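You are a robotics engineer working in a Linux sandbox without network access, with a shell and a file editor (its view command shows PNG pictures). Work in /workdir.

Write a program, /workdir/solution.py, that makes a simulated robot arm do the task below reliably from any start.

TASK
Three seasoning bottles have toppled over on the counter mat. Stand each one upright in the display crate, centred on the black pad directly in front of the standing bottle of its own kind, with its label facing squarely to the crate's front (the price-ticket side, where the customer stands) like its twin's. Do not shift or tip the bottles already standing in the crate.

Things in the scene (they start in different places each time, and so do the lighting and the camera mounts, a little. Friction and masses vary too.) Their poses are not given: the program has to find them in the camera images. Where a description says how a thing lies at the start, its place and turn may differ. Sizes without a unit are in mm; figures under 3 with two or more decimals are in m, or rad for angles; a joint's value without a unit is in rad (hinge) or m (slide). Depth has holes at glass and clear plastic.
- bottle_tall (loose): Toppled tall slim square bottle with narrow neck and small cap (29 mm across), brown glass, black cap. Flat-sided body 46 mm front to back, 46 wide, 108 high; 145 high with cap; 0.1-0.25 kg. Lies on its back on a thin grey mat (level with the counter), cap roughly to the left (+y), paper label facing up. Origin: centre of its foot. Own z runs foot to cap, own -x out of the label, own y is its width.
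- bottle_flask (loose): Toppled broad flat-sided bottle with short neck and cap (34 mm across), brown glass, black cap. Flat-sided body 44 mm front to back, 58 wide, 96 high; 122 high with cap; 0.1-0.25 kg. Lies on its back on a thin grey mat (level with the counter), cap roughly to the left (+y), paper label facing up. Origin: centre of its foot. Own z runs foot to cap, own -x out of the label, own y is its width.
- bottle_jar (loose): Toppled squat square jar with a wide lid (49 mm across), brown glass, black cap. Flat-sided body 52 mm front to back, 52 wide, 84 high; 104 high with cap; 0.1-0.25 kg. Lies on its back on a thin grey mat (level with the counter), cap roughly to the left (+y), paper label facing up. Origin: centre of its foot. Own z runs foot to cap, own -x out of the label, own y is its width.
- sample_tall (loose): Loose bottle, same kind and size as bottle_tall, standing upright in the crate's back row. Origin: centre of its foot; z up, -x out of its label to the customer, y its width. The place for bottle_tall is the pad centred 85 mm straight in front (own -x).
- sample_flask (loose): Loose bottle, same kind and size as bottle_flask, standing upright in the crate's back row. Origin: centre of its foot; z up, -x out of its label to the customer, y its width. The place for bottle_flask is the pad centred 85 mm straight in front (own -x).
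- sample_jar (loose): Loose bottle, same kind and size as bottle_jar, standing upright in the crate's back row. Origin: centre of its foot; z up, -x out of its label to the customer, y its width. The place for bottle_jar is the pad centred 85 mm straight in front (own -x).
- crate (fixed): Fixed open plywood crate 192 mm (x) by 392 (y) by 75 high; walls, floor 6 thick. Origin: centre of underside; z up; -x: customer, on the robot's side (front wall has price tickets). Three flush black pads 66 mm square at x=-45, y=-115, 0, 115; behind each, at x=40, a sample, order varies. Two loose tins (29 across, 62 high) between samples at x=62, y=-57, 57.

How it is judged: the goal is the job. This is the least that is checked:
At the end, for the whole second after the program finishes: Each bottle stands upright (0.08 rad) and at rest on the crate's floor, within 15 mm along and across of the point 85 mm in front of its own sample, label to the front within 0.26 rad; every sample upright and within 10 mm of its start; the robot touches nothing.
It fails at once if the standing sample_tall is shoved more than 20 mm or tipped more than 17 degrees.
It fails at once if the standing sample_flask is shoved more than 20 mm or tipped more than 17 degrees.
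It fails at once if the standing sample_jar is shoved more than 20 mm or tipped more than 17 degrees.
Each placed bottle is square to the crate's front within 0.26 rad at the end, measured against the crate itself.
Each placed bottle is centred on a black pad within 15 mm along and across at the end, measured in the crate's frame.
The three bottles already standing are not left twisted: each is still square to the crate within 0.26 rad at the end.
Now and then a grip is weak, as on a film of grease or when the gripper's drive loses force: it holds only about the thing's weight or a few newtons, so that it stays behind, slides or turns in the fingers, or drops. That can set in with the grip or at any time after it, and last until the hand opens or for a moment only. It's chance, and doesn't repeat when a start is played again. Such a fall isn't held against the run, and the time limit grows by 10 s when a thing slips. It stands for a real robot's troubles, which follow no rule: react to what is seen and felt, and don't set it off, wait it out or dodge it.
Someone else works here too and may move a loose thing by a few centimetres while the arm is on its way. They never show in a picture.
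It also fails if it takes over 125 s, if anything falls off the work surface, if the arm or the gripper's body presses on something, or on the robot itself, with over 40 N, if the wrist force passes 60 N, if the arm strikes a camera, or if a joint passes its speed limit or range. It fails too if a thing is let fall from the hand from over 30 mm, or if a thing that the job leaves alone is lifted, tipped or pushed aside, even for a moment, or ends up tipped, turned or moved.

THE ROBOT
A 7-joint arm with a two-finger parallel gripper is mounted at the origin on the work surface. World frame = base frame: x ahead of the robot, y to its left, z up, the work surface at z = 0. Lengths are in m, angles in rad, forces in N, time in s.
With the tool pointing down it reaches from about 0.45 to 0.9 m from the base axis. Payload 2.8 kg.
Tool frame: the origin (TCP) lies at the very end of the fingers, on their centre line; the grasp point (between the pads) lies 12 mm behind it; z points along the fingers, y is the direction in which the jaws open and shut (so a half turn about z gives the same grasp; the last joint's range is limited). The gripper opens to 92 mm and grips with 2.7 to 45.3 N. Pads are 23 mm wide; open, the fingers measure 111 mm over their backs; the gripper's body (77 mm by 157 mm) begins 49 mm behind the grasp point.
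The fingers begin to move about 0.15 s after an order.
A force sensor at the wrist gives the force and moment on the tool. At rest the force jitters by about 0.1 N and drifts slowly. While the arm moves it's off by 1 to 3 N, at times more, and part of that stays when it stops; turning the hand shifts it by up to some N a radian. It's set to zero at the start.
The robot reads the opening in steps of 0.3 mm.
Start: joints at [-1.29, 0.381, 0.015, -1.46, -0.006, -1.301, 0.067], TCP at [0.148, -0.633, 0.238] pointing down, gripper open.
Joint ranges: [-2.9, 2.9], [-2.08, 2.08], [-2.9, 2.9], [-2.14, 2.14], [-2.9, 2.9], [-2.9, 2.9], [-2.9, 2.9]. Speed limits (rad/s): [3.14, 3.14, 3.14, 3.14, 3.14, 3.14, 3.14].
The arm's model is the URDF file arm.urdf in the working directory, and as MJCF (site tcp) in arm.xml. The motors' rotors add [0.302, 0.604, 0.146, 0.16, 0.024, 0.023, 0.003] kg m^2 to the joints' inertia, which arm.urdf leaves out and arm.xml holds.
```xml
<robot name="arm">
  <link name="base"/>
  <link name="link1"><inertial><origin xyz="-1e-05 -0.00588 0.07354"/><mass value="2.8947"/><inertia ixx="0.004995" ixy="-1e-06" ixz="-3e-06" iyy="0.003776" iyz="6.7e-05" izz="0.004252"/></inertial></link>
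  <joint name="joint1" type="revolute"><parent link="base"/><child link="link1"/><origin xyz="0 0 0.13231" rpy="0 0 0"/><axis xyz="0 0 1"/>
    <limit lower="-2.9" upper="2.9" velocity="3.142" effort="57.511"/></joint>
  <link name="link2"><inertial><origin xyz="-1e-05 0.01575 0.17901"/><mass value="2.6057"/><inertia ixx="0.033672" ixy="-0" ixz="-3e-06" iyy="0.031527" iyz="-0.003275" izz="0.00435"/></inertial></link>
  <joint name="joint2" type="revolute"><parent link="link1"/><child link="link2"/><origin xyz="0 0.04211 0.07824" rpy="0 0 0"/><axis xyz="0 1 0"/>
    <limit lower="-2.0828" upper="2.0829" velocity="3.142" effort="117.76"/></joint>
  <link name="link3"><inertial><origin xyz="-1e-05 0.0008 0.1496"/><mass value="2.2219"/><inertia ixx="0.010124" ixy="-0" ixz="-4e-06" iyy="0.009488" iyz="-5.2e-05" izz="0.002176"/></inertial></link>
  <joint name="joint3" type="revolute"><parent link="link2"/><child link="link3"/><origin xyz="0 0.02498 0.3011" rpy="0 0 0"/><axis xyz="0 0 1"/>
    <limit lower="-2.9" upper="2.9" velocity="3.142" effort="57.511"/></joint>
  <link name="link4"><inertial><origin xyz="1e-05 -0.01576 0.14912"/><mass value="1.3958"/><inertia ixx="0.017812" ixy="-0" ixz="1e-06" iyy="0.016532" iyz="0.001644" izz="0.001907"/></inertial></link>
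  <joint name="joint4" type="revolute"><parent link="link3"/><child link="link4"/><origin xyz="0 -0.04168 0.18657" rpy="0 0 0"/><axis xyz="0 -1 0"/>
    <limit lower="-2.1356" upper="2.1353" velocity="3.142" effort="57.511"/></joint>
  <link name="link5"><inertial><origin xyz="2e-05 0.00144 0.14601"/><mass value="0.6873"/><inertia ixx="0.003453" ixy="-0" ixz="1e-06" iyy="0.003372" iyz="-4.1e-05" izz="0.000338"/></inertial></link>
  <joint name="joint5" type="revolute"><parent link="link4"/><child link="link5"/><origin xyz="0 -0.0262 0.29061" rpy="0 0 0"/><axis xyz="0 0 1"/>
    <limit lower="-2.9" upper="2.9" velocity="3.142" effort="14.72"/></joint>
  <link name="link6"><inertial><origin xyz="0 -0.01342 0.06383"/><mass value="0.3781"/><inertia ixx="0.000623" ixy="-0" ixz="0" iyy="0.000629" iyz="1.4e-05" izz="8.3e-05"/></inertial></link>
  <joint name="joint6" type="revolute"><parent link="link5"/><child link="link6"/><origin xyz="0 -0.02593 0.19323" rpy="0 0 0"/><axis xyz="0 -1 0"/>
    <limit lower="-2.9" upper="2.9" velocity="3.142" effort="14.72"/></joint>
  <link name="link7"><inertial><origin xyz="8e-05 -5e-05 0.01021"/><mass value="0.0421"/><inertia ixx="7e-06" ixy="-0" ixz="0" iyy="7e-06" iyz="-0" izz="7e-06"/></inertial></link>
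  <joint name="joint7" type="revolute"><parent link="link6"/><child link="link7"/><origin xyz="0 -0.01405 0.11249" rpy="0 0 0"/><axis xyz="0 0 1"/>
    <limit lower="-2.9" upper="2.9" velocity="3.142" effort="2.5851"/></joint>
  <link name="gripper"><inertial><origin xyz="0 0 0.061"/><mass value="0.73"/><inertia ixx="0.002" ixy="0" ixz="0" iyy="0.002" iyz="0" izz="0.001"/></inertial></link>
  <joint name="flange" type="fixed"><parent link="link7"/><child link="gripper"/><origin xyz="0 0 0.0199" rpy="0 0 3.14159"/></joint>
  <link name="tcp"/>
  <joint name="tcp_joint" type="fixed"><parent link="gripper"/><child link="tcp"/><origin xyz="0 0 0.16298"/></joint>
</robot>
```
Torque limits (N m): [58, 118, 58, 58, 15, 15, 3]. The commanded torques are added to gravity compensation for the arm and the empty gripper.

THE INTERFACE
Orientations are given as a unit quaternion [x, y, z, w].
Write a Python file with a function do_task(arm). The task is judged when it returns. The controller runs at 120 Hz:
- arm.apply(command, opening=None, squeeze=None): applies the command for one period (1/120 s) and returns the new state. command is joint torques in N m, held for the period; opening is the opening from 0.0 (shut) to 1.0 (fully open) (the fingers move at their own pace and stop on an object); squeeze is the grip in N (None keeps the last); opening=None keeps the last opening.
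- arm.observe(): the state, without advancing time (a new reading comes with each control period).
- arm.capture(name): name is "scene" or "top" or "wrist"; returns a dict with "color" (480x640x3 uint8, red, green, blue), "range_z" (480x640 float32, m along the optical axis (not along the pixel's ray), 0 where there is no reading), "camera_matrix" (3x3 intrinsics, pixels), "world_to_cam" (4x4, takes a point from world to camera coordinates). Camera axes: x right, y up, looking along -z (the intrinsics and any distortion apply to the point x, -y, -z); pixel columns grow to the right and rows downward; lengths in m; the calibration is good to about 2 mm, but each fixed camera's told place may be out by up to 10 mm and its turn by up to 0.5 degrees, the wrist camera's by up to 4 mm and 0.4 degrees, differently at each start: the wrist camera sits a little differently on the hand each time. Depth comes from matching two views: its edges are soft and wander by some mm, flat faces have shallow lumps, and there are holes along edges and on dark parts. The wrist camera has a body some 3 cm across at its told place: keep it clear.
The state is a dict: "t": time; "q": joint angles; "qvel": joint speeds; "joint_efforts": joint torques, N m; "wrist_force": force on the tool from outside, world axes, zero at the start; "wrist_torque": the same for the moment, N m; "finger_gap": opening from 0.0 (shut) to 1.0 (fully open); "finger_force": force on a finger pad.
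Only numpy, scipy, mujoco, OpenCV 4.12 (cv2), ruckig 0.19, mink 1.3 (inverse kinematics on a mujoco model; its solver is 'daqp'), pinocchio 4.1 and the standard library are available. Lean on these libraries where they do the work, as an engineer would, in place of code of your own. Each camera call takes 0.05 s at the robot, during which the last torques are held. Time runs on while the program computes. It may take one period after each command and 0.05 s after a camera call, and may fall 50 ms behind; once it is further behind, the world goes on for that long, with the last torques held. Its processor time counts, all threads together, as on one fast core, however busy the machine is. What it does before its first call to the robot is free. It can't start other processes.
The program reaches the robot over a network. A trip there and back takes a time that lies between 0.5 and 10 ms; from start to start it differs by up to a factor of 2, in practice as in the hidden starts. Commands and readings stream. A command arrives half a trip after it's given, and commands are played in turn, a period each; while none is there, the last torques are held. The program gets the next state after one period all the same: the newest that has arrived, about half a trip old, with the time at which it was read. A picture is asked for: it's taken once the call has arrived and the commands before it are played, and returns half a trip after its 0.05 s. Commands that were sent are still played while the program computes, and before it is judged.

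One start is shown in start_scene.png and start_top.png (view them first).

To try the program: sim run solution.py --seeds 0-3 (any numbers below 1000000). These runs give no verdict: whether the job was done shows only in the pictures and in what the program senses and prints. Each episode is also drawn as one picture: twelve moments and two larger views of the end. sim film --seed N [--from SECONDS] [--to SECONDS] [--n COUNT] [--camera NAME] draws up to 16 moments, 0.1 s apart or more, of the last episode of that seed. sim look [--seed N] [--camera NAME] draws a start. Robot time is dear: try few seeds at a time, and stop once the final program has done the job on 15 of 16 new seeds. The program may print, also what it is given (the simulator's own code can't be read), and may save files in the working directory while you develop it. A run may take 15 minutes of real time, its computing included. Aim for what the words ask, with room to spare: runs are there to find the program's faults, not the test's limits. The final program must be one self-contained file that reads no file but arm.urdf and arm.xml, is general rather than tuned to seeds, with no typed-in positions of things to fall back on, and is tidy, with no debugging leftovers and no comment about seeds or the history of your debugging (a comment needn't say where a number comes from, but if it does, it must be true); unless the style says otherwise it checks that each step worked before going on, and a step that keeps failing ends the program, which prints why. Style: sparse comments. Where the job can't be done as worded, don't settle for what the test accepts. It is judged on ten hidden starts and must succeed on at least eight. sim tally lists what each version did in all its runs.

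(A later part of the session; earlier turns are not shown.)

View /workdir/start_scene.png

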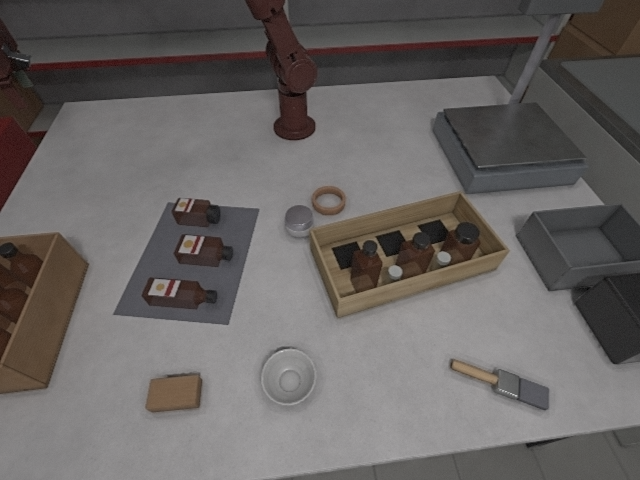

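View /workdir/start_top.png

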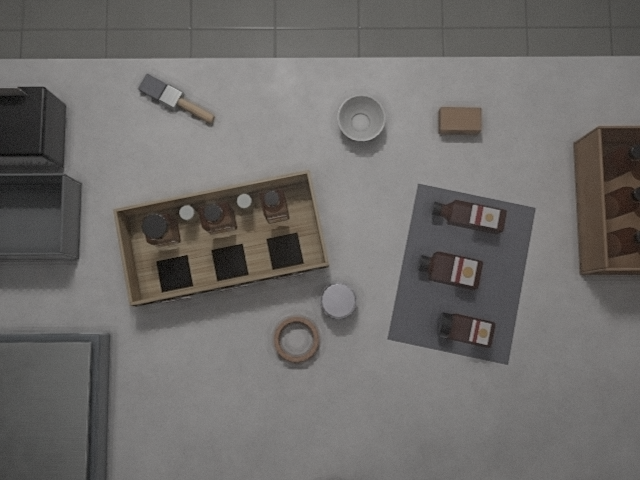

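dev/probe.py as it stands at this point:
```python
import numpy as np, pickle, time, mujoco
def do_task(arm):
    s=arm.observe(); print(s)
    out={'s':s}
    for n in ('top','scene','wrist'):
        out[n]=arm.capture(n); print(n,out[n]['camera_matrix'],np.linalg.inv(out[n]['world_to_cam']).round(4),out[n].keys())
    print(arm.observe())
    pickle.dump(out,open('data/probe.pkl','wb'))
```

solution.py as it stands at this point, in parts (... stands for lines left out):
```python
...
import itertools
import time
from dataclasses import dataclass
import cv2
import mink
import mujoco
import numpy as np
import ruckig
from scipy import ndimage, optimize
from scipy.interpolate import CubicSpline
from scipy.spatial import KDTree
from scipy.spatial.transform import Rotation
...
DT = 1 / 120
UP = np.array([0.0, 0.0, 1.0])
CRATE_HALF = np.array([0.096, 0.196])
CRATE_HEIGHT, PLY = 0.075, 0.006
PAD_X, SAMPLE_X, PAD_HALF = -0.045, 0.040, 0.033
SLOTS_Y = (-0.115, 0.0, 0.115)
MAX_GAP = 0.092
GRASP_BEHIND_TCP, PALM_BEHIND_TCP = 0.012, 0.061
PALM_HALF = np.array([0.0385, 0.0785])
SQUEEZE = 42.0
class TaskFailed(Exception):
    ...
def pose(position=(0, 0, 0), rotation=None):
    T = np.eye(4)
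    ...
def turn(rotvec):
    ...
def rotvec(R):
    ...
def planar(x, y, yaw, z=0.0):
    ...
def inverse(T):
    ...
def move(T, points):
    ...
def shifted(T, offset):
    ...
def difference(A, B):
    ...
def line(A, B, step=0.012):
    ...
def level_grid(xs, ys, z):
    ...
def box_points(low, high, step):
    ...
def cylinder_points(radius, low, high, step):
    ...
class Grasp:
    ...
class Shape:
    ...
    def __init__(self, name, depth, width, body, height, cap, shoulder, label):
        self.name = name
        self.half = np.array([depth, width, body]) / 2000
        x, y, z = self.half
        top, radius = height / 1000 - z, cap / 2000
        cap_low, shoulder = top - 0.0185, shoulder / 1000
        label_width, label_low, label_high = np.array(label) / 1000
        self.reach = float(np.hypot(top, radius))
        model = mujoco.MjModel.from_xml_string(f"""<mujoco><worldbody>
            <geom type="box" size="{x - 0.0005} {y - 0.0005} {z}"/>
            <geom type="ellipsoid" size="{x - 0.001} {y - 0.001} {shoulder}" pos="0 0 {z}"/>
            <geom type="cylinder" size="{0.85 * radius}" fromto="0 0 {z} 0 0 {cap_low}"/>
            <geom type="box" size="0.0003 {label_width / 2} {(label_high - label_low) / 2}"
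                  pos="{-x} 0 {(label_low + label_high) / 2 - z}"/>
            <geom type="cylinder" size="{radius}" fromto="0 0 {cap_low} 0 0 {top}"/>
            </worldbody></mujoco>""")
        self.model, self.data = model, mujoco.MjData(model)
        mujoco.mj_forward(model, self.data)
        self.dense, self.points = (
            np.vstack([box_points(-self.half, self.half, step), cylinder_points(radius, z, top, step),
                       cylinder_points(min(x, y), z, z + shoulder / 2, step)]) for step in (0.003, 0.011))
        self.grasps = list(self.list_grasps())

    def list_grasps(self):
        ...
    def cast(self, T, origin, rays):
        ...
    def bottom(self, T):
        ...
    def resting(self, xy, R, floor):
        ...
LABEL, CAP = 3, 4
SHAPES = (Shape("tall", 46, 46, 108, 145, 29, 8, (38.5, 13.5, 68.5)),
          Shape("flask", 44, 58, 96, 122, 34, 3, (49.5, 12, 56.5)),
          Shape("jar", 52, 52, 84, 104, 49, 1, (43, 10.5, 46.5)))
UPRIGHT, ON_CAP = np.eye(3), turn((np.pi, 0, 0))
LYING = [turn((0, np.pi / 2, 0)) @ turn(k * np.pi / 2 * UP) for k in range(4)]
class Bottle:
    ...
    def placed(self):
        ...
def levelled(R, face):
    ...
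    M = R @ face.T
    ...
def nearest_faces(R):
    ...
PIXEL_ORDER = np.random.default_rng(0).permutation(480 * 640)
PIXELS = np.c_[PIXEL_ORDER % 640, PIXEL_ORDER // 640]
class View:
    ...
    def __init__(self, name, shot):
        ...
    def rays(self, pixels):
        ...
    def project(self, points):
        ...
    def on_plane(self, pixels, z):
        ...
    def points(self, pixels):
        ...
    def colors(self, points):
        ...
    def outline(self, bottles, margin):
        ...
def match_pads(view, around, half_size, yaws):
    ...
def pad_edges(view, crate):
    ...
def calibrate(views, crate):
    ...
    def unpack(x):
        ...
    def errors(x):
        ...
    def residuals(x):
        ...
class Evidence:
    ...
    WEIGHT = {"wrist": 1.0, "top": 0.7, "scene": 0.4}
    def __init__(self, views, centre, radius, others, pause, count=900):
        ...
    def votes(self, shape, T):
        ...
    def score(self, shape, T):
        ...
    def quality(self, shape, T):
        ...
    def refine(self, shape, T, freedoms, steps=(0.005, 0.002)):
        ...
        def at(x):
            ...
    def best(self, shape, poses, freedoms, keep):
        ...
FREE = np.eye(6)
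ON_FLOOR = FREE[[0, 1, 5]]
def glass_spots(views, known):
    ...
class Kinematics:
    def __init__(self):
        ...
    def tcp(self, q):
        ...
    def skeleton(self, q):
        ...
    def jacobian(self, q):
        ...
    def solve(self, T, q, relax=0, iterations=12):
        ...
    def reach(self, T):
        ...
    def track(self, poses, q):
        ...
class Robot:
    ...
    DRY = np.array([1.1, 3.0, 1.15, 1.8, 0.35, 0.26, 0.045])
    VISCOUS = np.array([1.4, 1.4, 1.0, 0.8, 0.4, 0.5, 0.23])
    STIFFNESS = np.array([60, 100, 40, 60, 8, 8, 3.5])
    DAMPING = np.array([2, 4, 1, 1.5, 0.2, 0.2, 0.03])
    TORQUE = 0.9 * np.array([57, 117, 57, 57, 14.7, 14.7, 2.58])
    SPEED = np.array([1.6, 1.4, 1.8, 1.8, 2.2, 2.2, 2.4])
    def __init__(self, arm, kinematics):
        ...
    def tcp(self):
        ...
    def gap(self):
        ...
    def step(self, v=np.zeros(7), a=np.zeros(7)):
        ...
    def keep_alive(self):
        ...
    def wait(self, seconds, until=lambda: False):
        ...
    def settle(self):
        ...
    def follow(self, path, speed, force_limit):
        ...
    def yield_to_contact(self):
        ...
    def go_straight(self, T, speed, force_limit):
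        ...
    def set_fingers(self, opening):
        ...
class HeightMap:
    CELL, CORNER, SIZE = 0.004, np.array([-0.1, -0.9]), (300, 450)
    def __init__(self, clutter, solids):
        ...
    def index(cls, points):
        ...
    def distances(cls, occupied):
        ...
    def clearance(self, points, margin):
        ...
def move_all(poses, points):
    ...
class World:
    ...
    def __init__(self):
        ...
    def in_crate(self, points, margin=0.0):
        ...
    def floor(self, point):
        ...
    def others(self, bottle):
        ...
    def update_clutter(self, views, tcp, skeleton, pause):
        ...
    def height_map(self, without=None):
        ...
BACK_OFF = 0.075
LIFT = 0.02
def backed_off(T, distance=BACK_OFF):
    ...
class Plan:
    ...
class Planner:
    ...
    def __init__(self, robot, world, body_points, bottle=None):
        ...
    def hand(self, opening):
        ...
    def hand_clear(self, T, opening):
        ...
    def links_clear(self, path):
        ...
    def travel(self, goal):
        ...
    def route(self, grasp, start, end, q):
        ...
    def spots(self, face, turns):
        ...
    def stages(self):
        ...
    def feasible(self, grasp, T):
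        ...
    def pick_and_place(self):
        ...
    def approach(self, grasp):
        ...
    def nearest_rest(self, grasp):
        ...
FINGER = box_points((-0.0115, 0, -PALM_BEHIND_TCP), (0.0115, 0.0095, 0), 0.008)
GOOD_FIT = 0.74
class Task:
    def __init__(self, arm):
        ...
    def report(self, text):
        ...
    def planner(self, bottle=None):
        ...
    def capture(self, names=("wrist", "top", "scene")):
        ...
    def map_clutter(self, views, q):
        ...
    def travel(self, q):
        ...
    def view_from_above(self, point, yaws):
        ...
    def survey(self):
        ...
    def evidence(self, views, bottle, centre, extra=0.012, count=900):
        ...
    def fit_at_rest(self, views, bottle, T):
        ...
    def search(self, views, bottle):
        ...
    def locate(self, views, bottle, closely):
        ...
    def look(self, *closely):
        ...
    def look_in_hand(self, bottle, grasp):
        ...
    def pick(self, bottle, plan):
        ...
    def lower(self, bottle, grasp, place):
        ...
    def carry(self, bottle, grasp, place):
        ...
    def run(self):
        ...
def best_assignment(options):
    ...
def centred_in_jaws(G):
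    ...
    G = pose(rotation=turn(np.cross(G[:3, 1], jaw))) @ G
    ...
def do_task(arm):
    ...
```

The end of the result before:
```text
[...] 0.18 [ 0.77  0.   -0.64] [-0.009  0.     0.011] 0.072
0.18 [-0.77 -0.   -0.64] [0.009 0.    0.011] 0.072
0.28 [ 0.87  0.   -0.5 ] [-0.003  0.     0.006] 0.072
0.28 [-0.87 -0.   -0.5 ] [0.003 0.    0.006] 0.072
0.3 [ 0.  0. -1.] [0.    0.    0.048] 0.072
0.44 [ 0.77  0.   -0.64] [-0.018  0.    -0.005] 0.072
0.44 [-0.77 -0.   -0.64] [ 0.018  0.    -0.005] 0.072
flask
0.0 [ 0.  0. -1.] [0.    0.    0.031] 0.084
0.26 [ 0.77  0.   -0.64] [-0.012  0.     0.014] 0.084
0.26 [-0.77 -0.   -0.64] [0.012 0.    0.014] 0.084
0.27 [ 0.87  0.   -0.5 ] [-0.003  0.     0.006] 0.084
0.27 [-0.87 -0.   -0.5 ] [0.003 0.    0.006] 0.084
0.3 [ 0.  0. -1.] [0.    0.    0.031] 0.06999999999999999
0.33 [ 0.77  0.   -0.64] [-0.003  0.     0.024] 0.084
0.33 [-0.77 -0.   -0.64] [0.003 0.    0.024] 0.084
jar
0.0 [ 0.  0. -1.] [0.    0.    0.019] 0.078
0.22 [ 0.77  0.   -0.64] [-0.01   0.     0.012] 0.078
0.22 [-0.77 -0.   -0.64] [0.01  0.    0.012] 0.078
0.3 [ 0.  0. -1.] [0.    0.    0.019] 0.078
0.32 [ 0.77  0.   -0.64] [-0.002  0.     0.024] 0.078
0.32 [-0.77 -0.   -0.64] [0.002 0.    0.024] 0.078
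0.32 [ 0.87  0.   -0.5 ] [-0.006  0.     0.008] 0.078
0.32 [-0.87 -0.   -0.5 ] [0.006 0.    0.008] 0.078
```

```bash
cd /workdir; cat > dev/mock.py <<'E'
import os;os.environ['OMP_NUM_THREADS']='1';os.environ['OPENBLAS_NUM_THREADS']='1'
import sys,io,pickle,contextlib,traceback,numpy as np,mujoco,cv2,re,time
sys.path.insert(0,'.');import solution as S
from scipy.spatial.transform import Rotation as R
P=pickle.load(open('data/probe.pkl','rb'))
DIM={'tall':(46,46,108,145,29,(38.5,13.5,68.5)),'flask':(44,58,96,122,34,(49.5,12,56.5)),'jar':(52,52,84,104,49,(43,10.5,46.5))}
f=lambda a:' '.join('%g'%x for x in a)
def quat(M):return f(R.from_matrix(M).as_quat()[[3,0,1,2]])
def bottle(n,k,p,M,mass):
    a,b,c,h,cap=np.array(DIM[k][:5])/1000;w,l0,l1=np.array(DIM[k][5])/1000
    return f'''<body name="{n}" pos="{f(p)}" quat="{quat(M)}"><freejoint name="{n}"/><geom name="g_{n}" type="box" size="{a/2} {b/2} {c/2}" pos="0 0 {c/2}" mass="{mass*.9}" rgba=".35 .2 .15 .5"/>
<geom type="cylinder" size="{cap*.43}" fromto="0 0 {c} 0 0 {h-.0184}" mass="{mass*.05}" rgba=".35 .2 .15 .5"/><geom type="cylinder" size="{cap/2}" fromto="0 0 {h-.0185} 0 0 {h}" mass="{mass*.05}" rgba=".15 .15 .15 1"/>
<geom type="box" size=".0003 {w/2} {(l1-l0)/2}" pos="{-a/2} 0 {(l0+l1)/2}" mass="0" contype="0" conaffinity="0" rgba=".8 .8 .8 1"/></body>'''
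class Arm:
    def __init__(s,seed,mode):
        r=s.r=np.random.default_rng(seed);s.mode=mode;x=open('arm.xml').read()
        fr=iter(zip([1.2,3.5,1.3,2.05,.4,.27,.048],[1.5,1.4,1.1,.6,.4,.6,.24]))
        x=re.sub('armature',lambda m:'frictionloss="%g" damping="%g" armature'%next(fr),x)
        A='contype="2" conaffinity="1" rgba=".3 .12 .1 1"'
        for n,l,rad in((2,.3,.05),(3,.18,.05),(4,.29,.04),(5,.19,.04),(6,.11,.032)):x=x.replace(f'<joint name="joint{n}"',f'<geom name="arm{n}" type="capsule" size="{rad}" fromto="0 0 0 0 0 {l}" {A}/><joint name="joint{n}"')
        fin=''.join(f'<body name="f{i}" gravcomp="1" pos="0 0 .163"><joint name="f{i}" type="slide" axis="0 {g} 0" range="0 .046" damping="150" armature="1"/><geom name="pad{i}" type="box" size=".0115 .00475 .0305" pos="0 {g*.00475} -.0305" mass=".01" priority="1" friction=".9 .004" condim="4" solref=".004 1" {A}/></body>' for i,g in enumerate((1,-1)))
        x=x.replace('<site name="tcp"',f'<geom name="armpalm" type="box" size=".0385 .0785 .045" pos="0 0 .057" {A}/><geom name="armcam" type="sphere" size=".015" pos=".085 -.0214 .005" {A}/>{fin}<site name="ft"/><site name="tcp"')
        C=s.C=S.planar(r.uniform(.55,.62),r.uniform(.19,.25),r.uniform(-.1,.36));W='rgba=".55 .47 .3 1"'
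        o=f'<geom type="plane" size="2 2 1" rgba=".6 .6 .6 1"/><body pos="{f(C[:3,3])}" quat="{quat(C[:3,:3])}"><geom type="box" size=".096 .196 .003" pos="0 0 .003" {W}/>'
        for g in(1,-1):o+=f'<geom type="box" size=".003 .196 .0375" pos="{g*.093} 0 .0375" {W}/><geom type="box" size=".096 .003 .0375" pos="0 {g*.193} .0375" {W}/><geom type="cylinder" size=".0145 .031" pos=".062 {g*.057} .037" rgba=".7 .7 .7 1"/>'
        for y in S.SLOTS_Y:o+=f'<geom type="box" size=".033 .033 .0001" pos="-.045 {y} .006" contype="0" conaffinity="0" rgba=".1 .1 .1 1"/>'
        o+='</body>';s.goal={};s.still=['tin']
        for k,y in zip(r.permutation(list(DIM)),S.SLOTS_Y):
            o+=bottle('s'+k,k,S.move(C,np.array([.04,y,.006])),C[:3,:3],.2);s.goal[k]=C@S.pose((-.045,y,.006));s.still.append('s'+k)
        M=S.planar(r.uniform(.485,.56),r.uniform(-.31,-.22),r.uniform(-.27,.27))
        for k,dx in zip(r.permutation(list(DIM)),(-.115,0,.115)):
            o+=bottle(k,k,S.move(M,np.array([dx+r.uniform(-.008,.008),-.05+r.uniform(-.02,.02),DIM[k][0]/2000])),M[:3,:3]@S.turn((np.pi/2+r.uniform(-.1,.1))*S.UP)@S.LYING[0],r.uniform(.1,.25))
        o+=f'<body name="tin" pos="{r.uniform(.43,.48)} {M[1,3]+.2} .025"><freejoint name="tin"/><geom type="cylinder" size=".034 .025" mass=".1" rgba=".6 .6 .6 1"/></body><geom type="box" size=".15 .1 .06" pos=".6 -.62 .06" rgba=".45 .33 .22 1"/><geom type="box" size=".15 .14 .05" pos=".2 .55 .05" rgba=".5 .5 .5 1"/><geom type="cylinder" size=".045 .02" pos=".8 -.06 .02"/>'
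        x=x.replace('</worldbody>',o+'</worldbody><option timestep="0.00104166667" integrator="implicitfast" cone="elliptic" impratio="10" noslip_iterations="2"/><equality><joint joint1="f0" joint2="f1" solref=".004 1"/></equality><sensor><force site="ft"/></sensor>')
        x=x.replace('<worldbody>','<default><geom friction=".6" solref=".006 1"/></default><worldbody>')
        m=s.m=mujoco.MjModel.from_xml_string(x);d=s.d=mujoco.MjData(m);d.qpos[:7]=P['s']['q'];d.qpos[7:9]=.046;mujoco.mj_forward(m,d)
        s.m0=mujoco.MjModel.from_xml_path('arm.xml');s.d0=mujoco.MjData(s.m0);s.p0={n:d.body(n).xpos.copy() for n in s.still}
        s.err={n:S.pose(r.uniform(-1,1,3)*e,S.turn(r.uniform(-1,1,3)*.005)) for n,e in(('top',.006),('scene',.006),('wrist',.0025))}
        s.mount=S.inverse(s.tcp())@np.linalg.inv(P['wrist']['world_to_cam']);s.tau=[np.zeros(7)]*2;s.op=[1.]*18;s.sq=40;s.grips=0;s.gt=None;s.weak=False;s.notes=set();s.frames=[];s.vmax=0;s.fmax=0
        s.event=(r.integers(1,7),r.uniform(0,4.5),r.choice(['grease','drive']),r.choice([.3,99]),r.uniform(.5,1.6));s.moved=False;s.extra=0;s.mv=r.uniform(.03,.16);s.ff=0
    def tcp(s):return S.pose(s.d.site('tcp').xpos,s.d.site('tcp').xmat.reshape(3,3))
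    def observe(s):
        d=s.d;F=-(d.site('ft').xmat.reshape(3,3)@d.sensordata[:3])+[0,0,.73*9.81]
        s.fmax=max(s.fmax,np.linalg.norm(F))
        return dict(t=d.time,q=d.qpos[:7].copy(),qvel=d.qvel[:7]+s.r.normal(size=7)*5e-4,wrist_force=F+s.r.normal(size=3)*.1,finger_gap=(d.qpos[7]+d.qpos[8])/.092,finger_force=s.ff)
    def tick(s):
        m,d=s.m,s.d;s.d0.qpos[:]=d.qpos[:7];mujoco.mj_forward(s.m0,s.d0);s.op=s.op[1:]+[s.op[-1]];sq=s.sq;mu=.9
        closed=s.op[0]==0 and abs(d.qvel[7])<.01 and d.qpos[7]<.032
        if closed and s.gt is None:s.gt=d.time;s.grips+=1
        if s.op[0]>0:s.gt=None
        n,t0,kind,dur,k=s.event
        if 's' in s.mode and s.gt and s.grips==n and t0<d.time-s.gt<t0+dur:
            if not s.extra:print('   >>> weak',round(d.time,1),s.event,s.tcp()[:3,3].round(2));s.extra=10
            if kind=='grease':mu=k*1.7/2/sq
            else:sq=k*1.7/2/.9
        if 'm' in s.mode and not s.moved:
            for b in DIM:
                if np.linalg.norm(d.geom('g_'+b).xpos-s.tcp()[:3,3])<s.mv:d.joint(b).qpos[:2]+=S.turn(s.r.uniform(0,6.3)*S.UP)[:2,0]*.025;s.moved=True;print('   >>> moved',b,round(d.time,1))
        for i in(0,1):m.geom(f'pad{i}').friction[:2]=mu,mu*.004
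        for _ in range(8):
            d.qfrc_applied[:7]=s.tau[0]+s.d0.qfrc_bias;u=np.clip(6000*(s.op[0]*.046-d.qpos[7]),-sq,sq);d.qfrc_applied[7:9]=u if s.ff else np.clip(u,-20,20);mujoco.mj_step(m,d)
        s.ff=0;s.vmax=max(s.vmax,abs(d.qvel[:7]).max())
        for c in d.contact:
            a,b=m.geom(c.geom1).name,m.geom(c.geom2).name
            if a.startswith('arm') or b.startswith('arm'):s.notes.add(f'touch {a}/{b}')
            if 'pad' in a+b and s.op[0]==0:s.ff=sq
        for n in s.still:
            if np.linalg.norm(d.body(n).xpos-s.p0[n])>.004:s.notes.add('shoved '+n)
        if d.time>200:raise TimeoutError
    def apply(s,c,opening=None,squeeze=None):
        s.tau=s.tau[1:]+[c];s.op[-1]=opening;s.sq=squeeze;s.tick();return s.observe()
    def capture(s,n):
        K=P[n]['camera_matrix'];T=s.tcp()@s.mount if n=='wrist' else np.linalg.inv(P[n]['world_to_cam']);U=T@s.err[n]
        v,u=np.mgrid[:480,:640];r=np.stack([(u-K[0,2])/K[0,0],-(v-K[1,2])/K[1,1],-1+0*u],-1).reshape(-1,3)@U[:3,:3].T;L=np.linalg.norm(r,axis=1);g=np.empty(len(r),np.int32);t=np.empty(len(r))
        mujoco.mj_multiRay(s.m,s.d,U[:3,3],(r/L[:,None]).ravel(),None,True,-1,g,t,None,len(r),5.)
        c=s.m.geom_rgba[g].reshape(480,640,4);z=(t/L).reshape(480,640);z=z+s.r.normal(size=z.shape)*.0012*z;z[(c[...,3]<1)|(g<0).reshape(480,640)]=0
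        col=cv2.GaussianBlur((c[...,:3]*255).astype('u1'),(3,3),0)
        if n=='scene':s.frames.append(cv2.putText(col[100:380,100:540,::-1].copy(),'%.1f'%s.d.time,(5,20),0,.6,(0,0,255),2))
        s.tau=[s.tau[-1]]*2
        for _ in range(6):s.tick()
        return dict(color=col,range_z=z.astype('f4'),camera_matrix=K,world_to_cam=np.linalg.inv(T))
def run(a):
    seed,mode=a;out=io.StringIO();arm=Arm(seed,mode)
    with contextlib.redirect_stdout(out):
        try:S.do_task(arm)
        except Exception:traceback.print_exc(file=out)
    e=[]
    for k,G in arm.goal.items():b=arm.d.body(k);e.append(S.difference(S.pose(b.xpos,b.xmat.reshape(3,3)),G))
    e=np.array(e);ok=e[:,0].max()<.012 and e[:,1].max()<.2 and arm.d.time<125+arm.extra and not any('shoved' in n for n in arm.notes)
    F=arm.frames[-30:];F+=[F[0]*0]*(-len(F)%5);cv2.imwrite(f'pics/m{seed}.png',cv2.resize(np.vstack([np.hstack(F[i:i+5]) for i in range(0,len(F),5)]),None,fx=.8,fy=.8))
    return f"== {seed} {'OK' if ok else 'FAIL'} t={arm.d.time:.0f} mm={(e[:,0]*1000).round(1)} rad={e[:,1].round(2)} v={arm.vmax:.2f} F={arm.fmax:.0f} {arm.notes}\n"+out.getvalue()
if __name__=='__main__':
    import multiprocessing as mp
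    seeds=eval(sys.argv[1])
    with mp.Pool(4) as p:
        for t in p.imap(run,[(s,sys.argv[2]) for s in seeds]):print(t,end='',flush=True)
E
time python3 dev/mock.py "range(4)" n
```

```text
== 0 OK t=67 mm=[0.1 0.3 0.5] rad=[0.01 0.02 0.  ] v=2.39 F=13 set()
   4.6 s  flask: turning it on the counter
  13.0 s  flask: to its pad
  23.8 s  tall: turning it on the counter
  33.1 s  tall: to its pad
  44.2 s  jar: turning it on the counter
  55.2 s  jar: to its pad
  66.5 s  all three bottles stand on their pads
== 1 OK t=70 mm=[0.1 0.2 0.5] rad=[0.03 0.   0.  ] v=2.39 F=10 set()
   4.6 s  jar: turning it on the counter
  13.4 s  jar: to its pad
  25.3 s  tall: turning it on the counter
  35.0 s  tall: to its pad
  46.2 s  flask: turning it on the counter
  56.9 s  flask: to its pad
  69.6 s  all three bottles stand on their pads
== 2 OK t=61 mm=[0.9 1.1 0.6] rad=[0.05 0.02 0.  ] v=2.39 F=13 set()
   4.6 s  flask: turning it on the counter
  13.0 s  flask: to its pad
  22.4 s  jar: turning it on the counter
  32.2 s  jar: to its pad
  41.3 s  tall: turning it on the counter
  50.5 s  tall: to its pad
  60.6 s  all three bottles stand on their pads
== 3 OK t=62 mm=[0.1 1.  0.4] rad=[0.   0.01 0.  ] v=2.39 F=15 set()
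   4.6 s  tall: turning it on the counter
  13.4 s  tall: to its pad
  23.1 s  flask: turning it on the counter
  32.9 s  flask: to its pad
  42.0 s  jar: turning it on the counter
  51.1 s  jar: to its pad
  62.4 s  all three bottles stand on their pads

real	0m16.720s
user	1m3.070s
sys	0m0.542s
```

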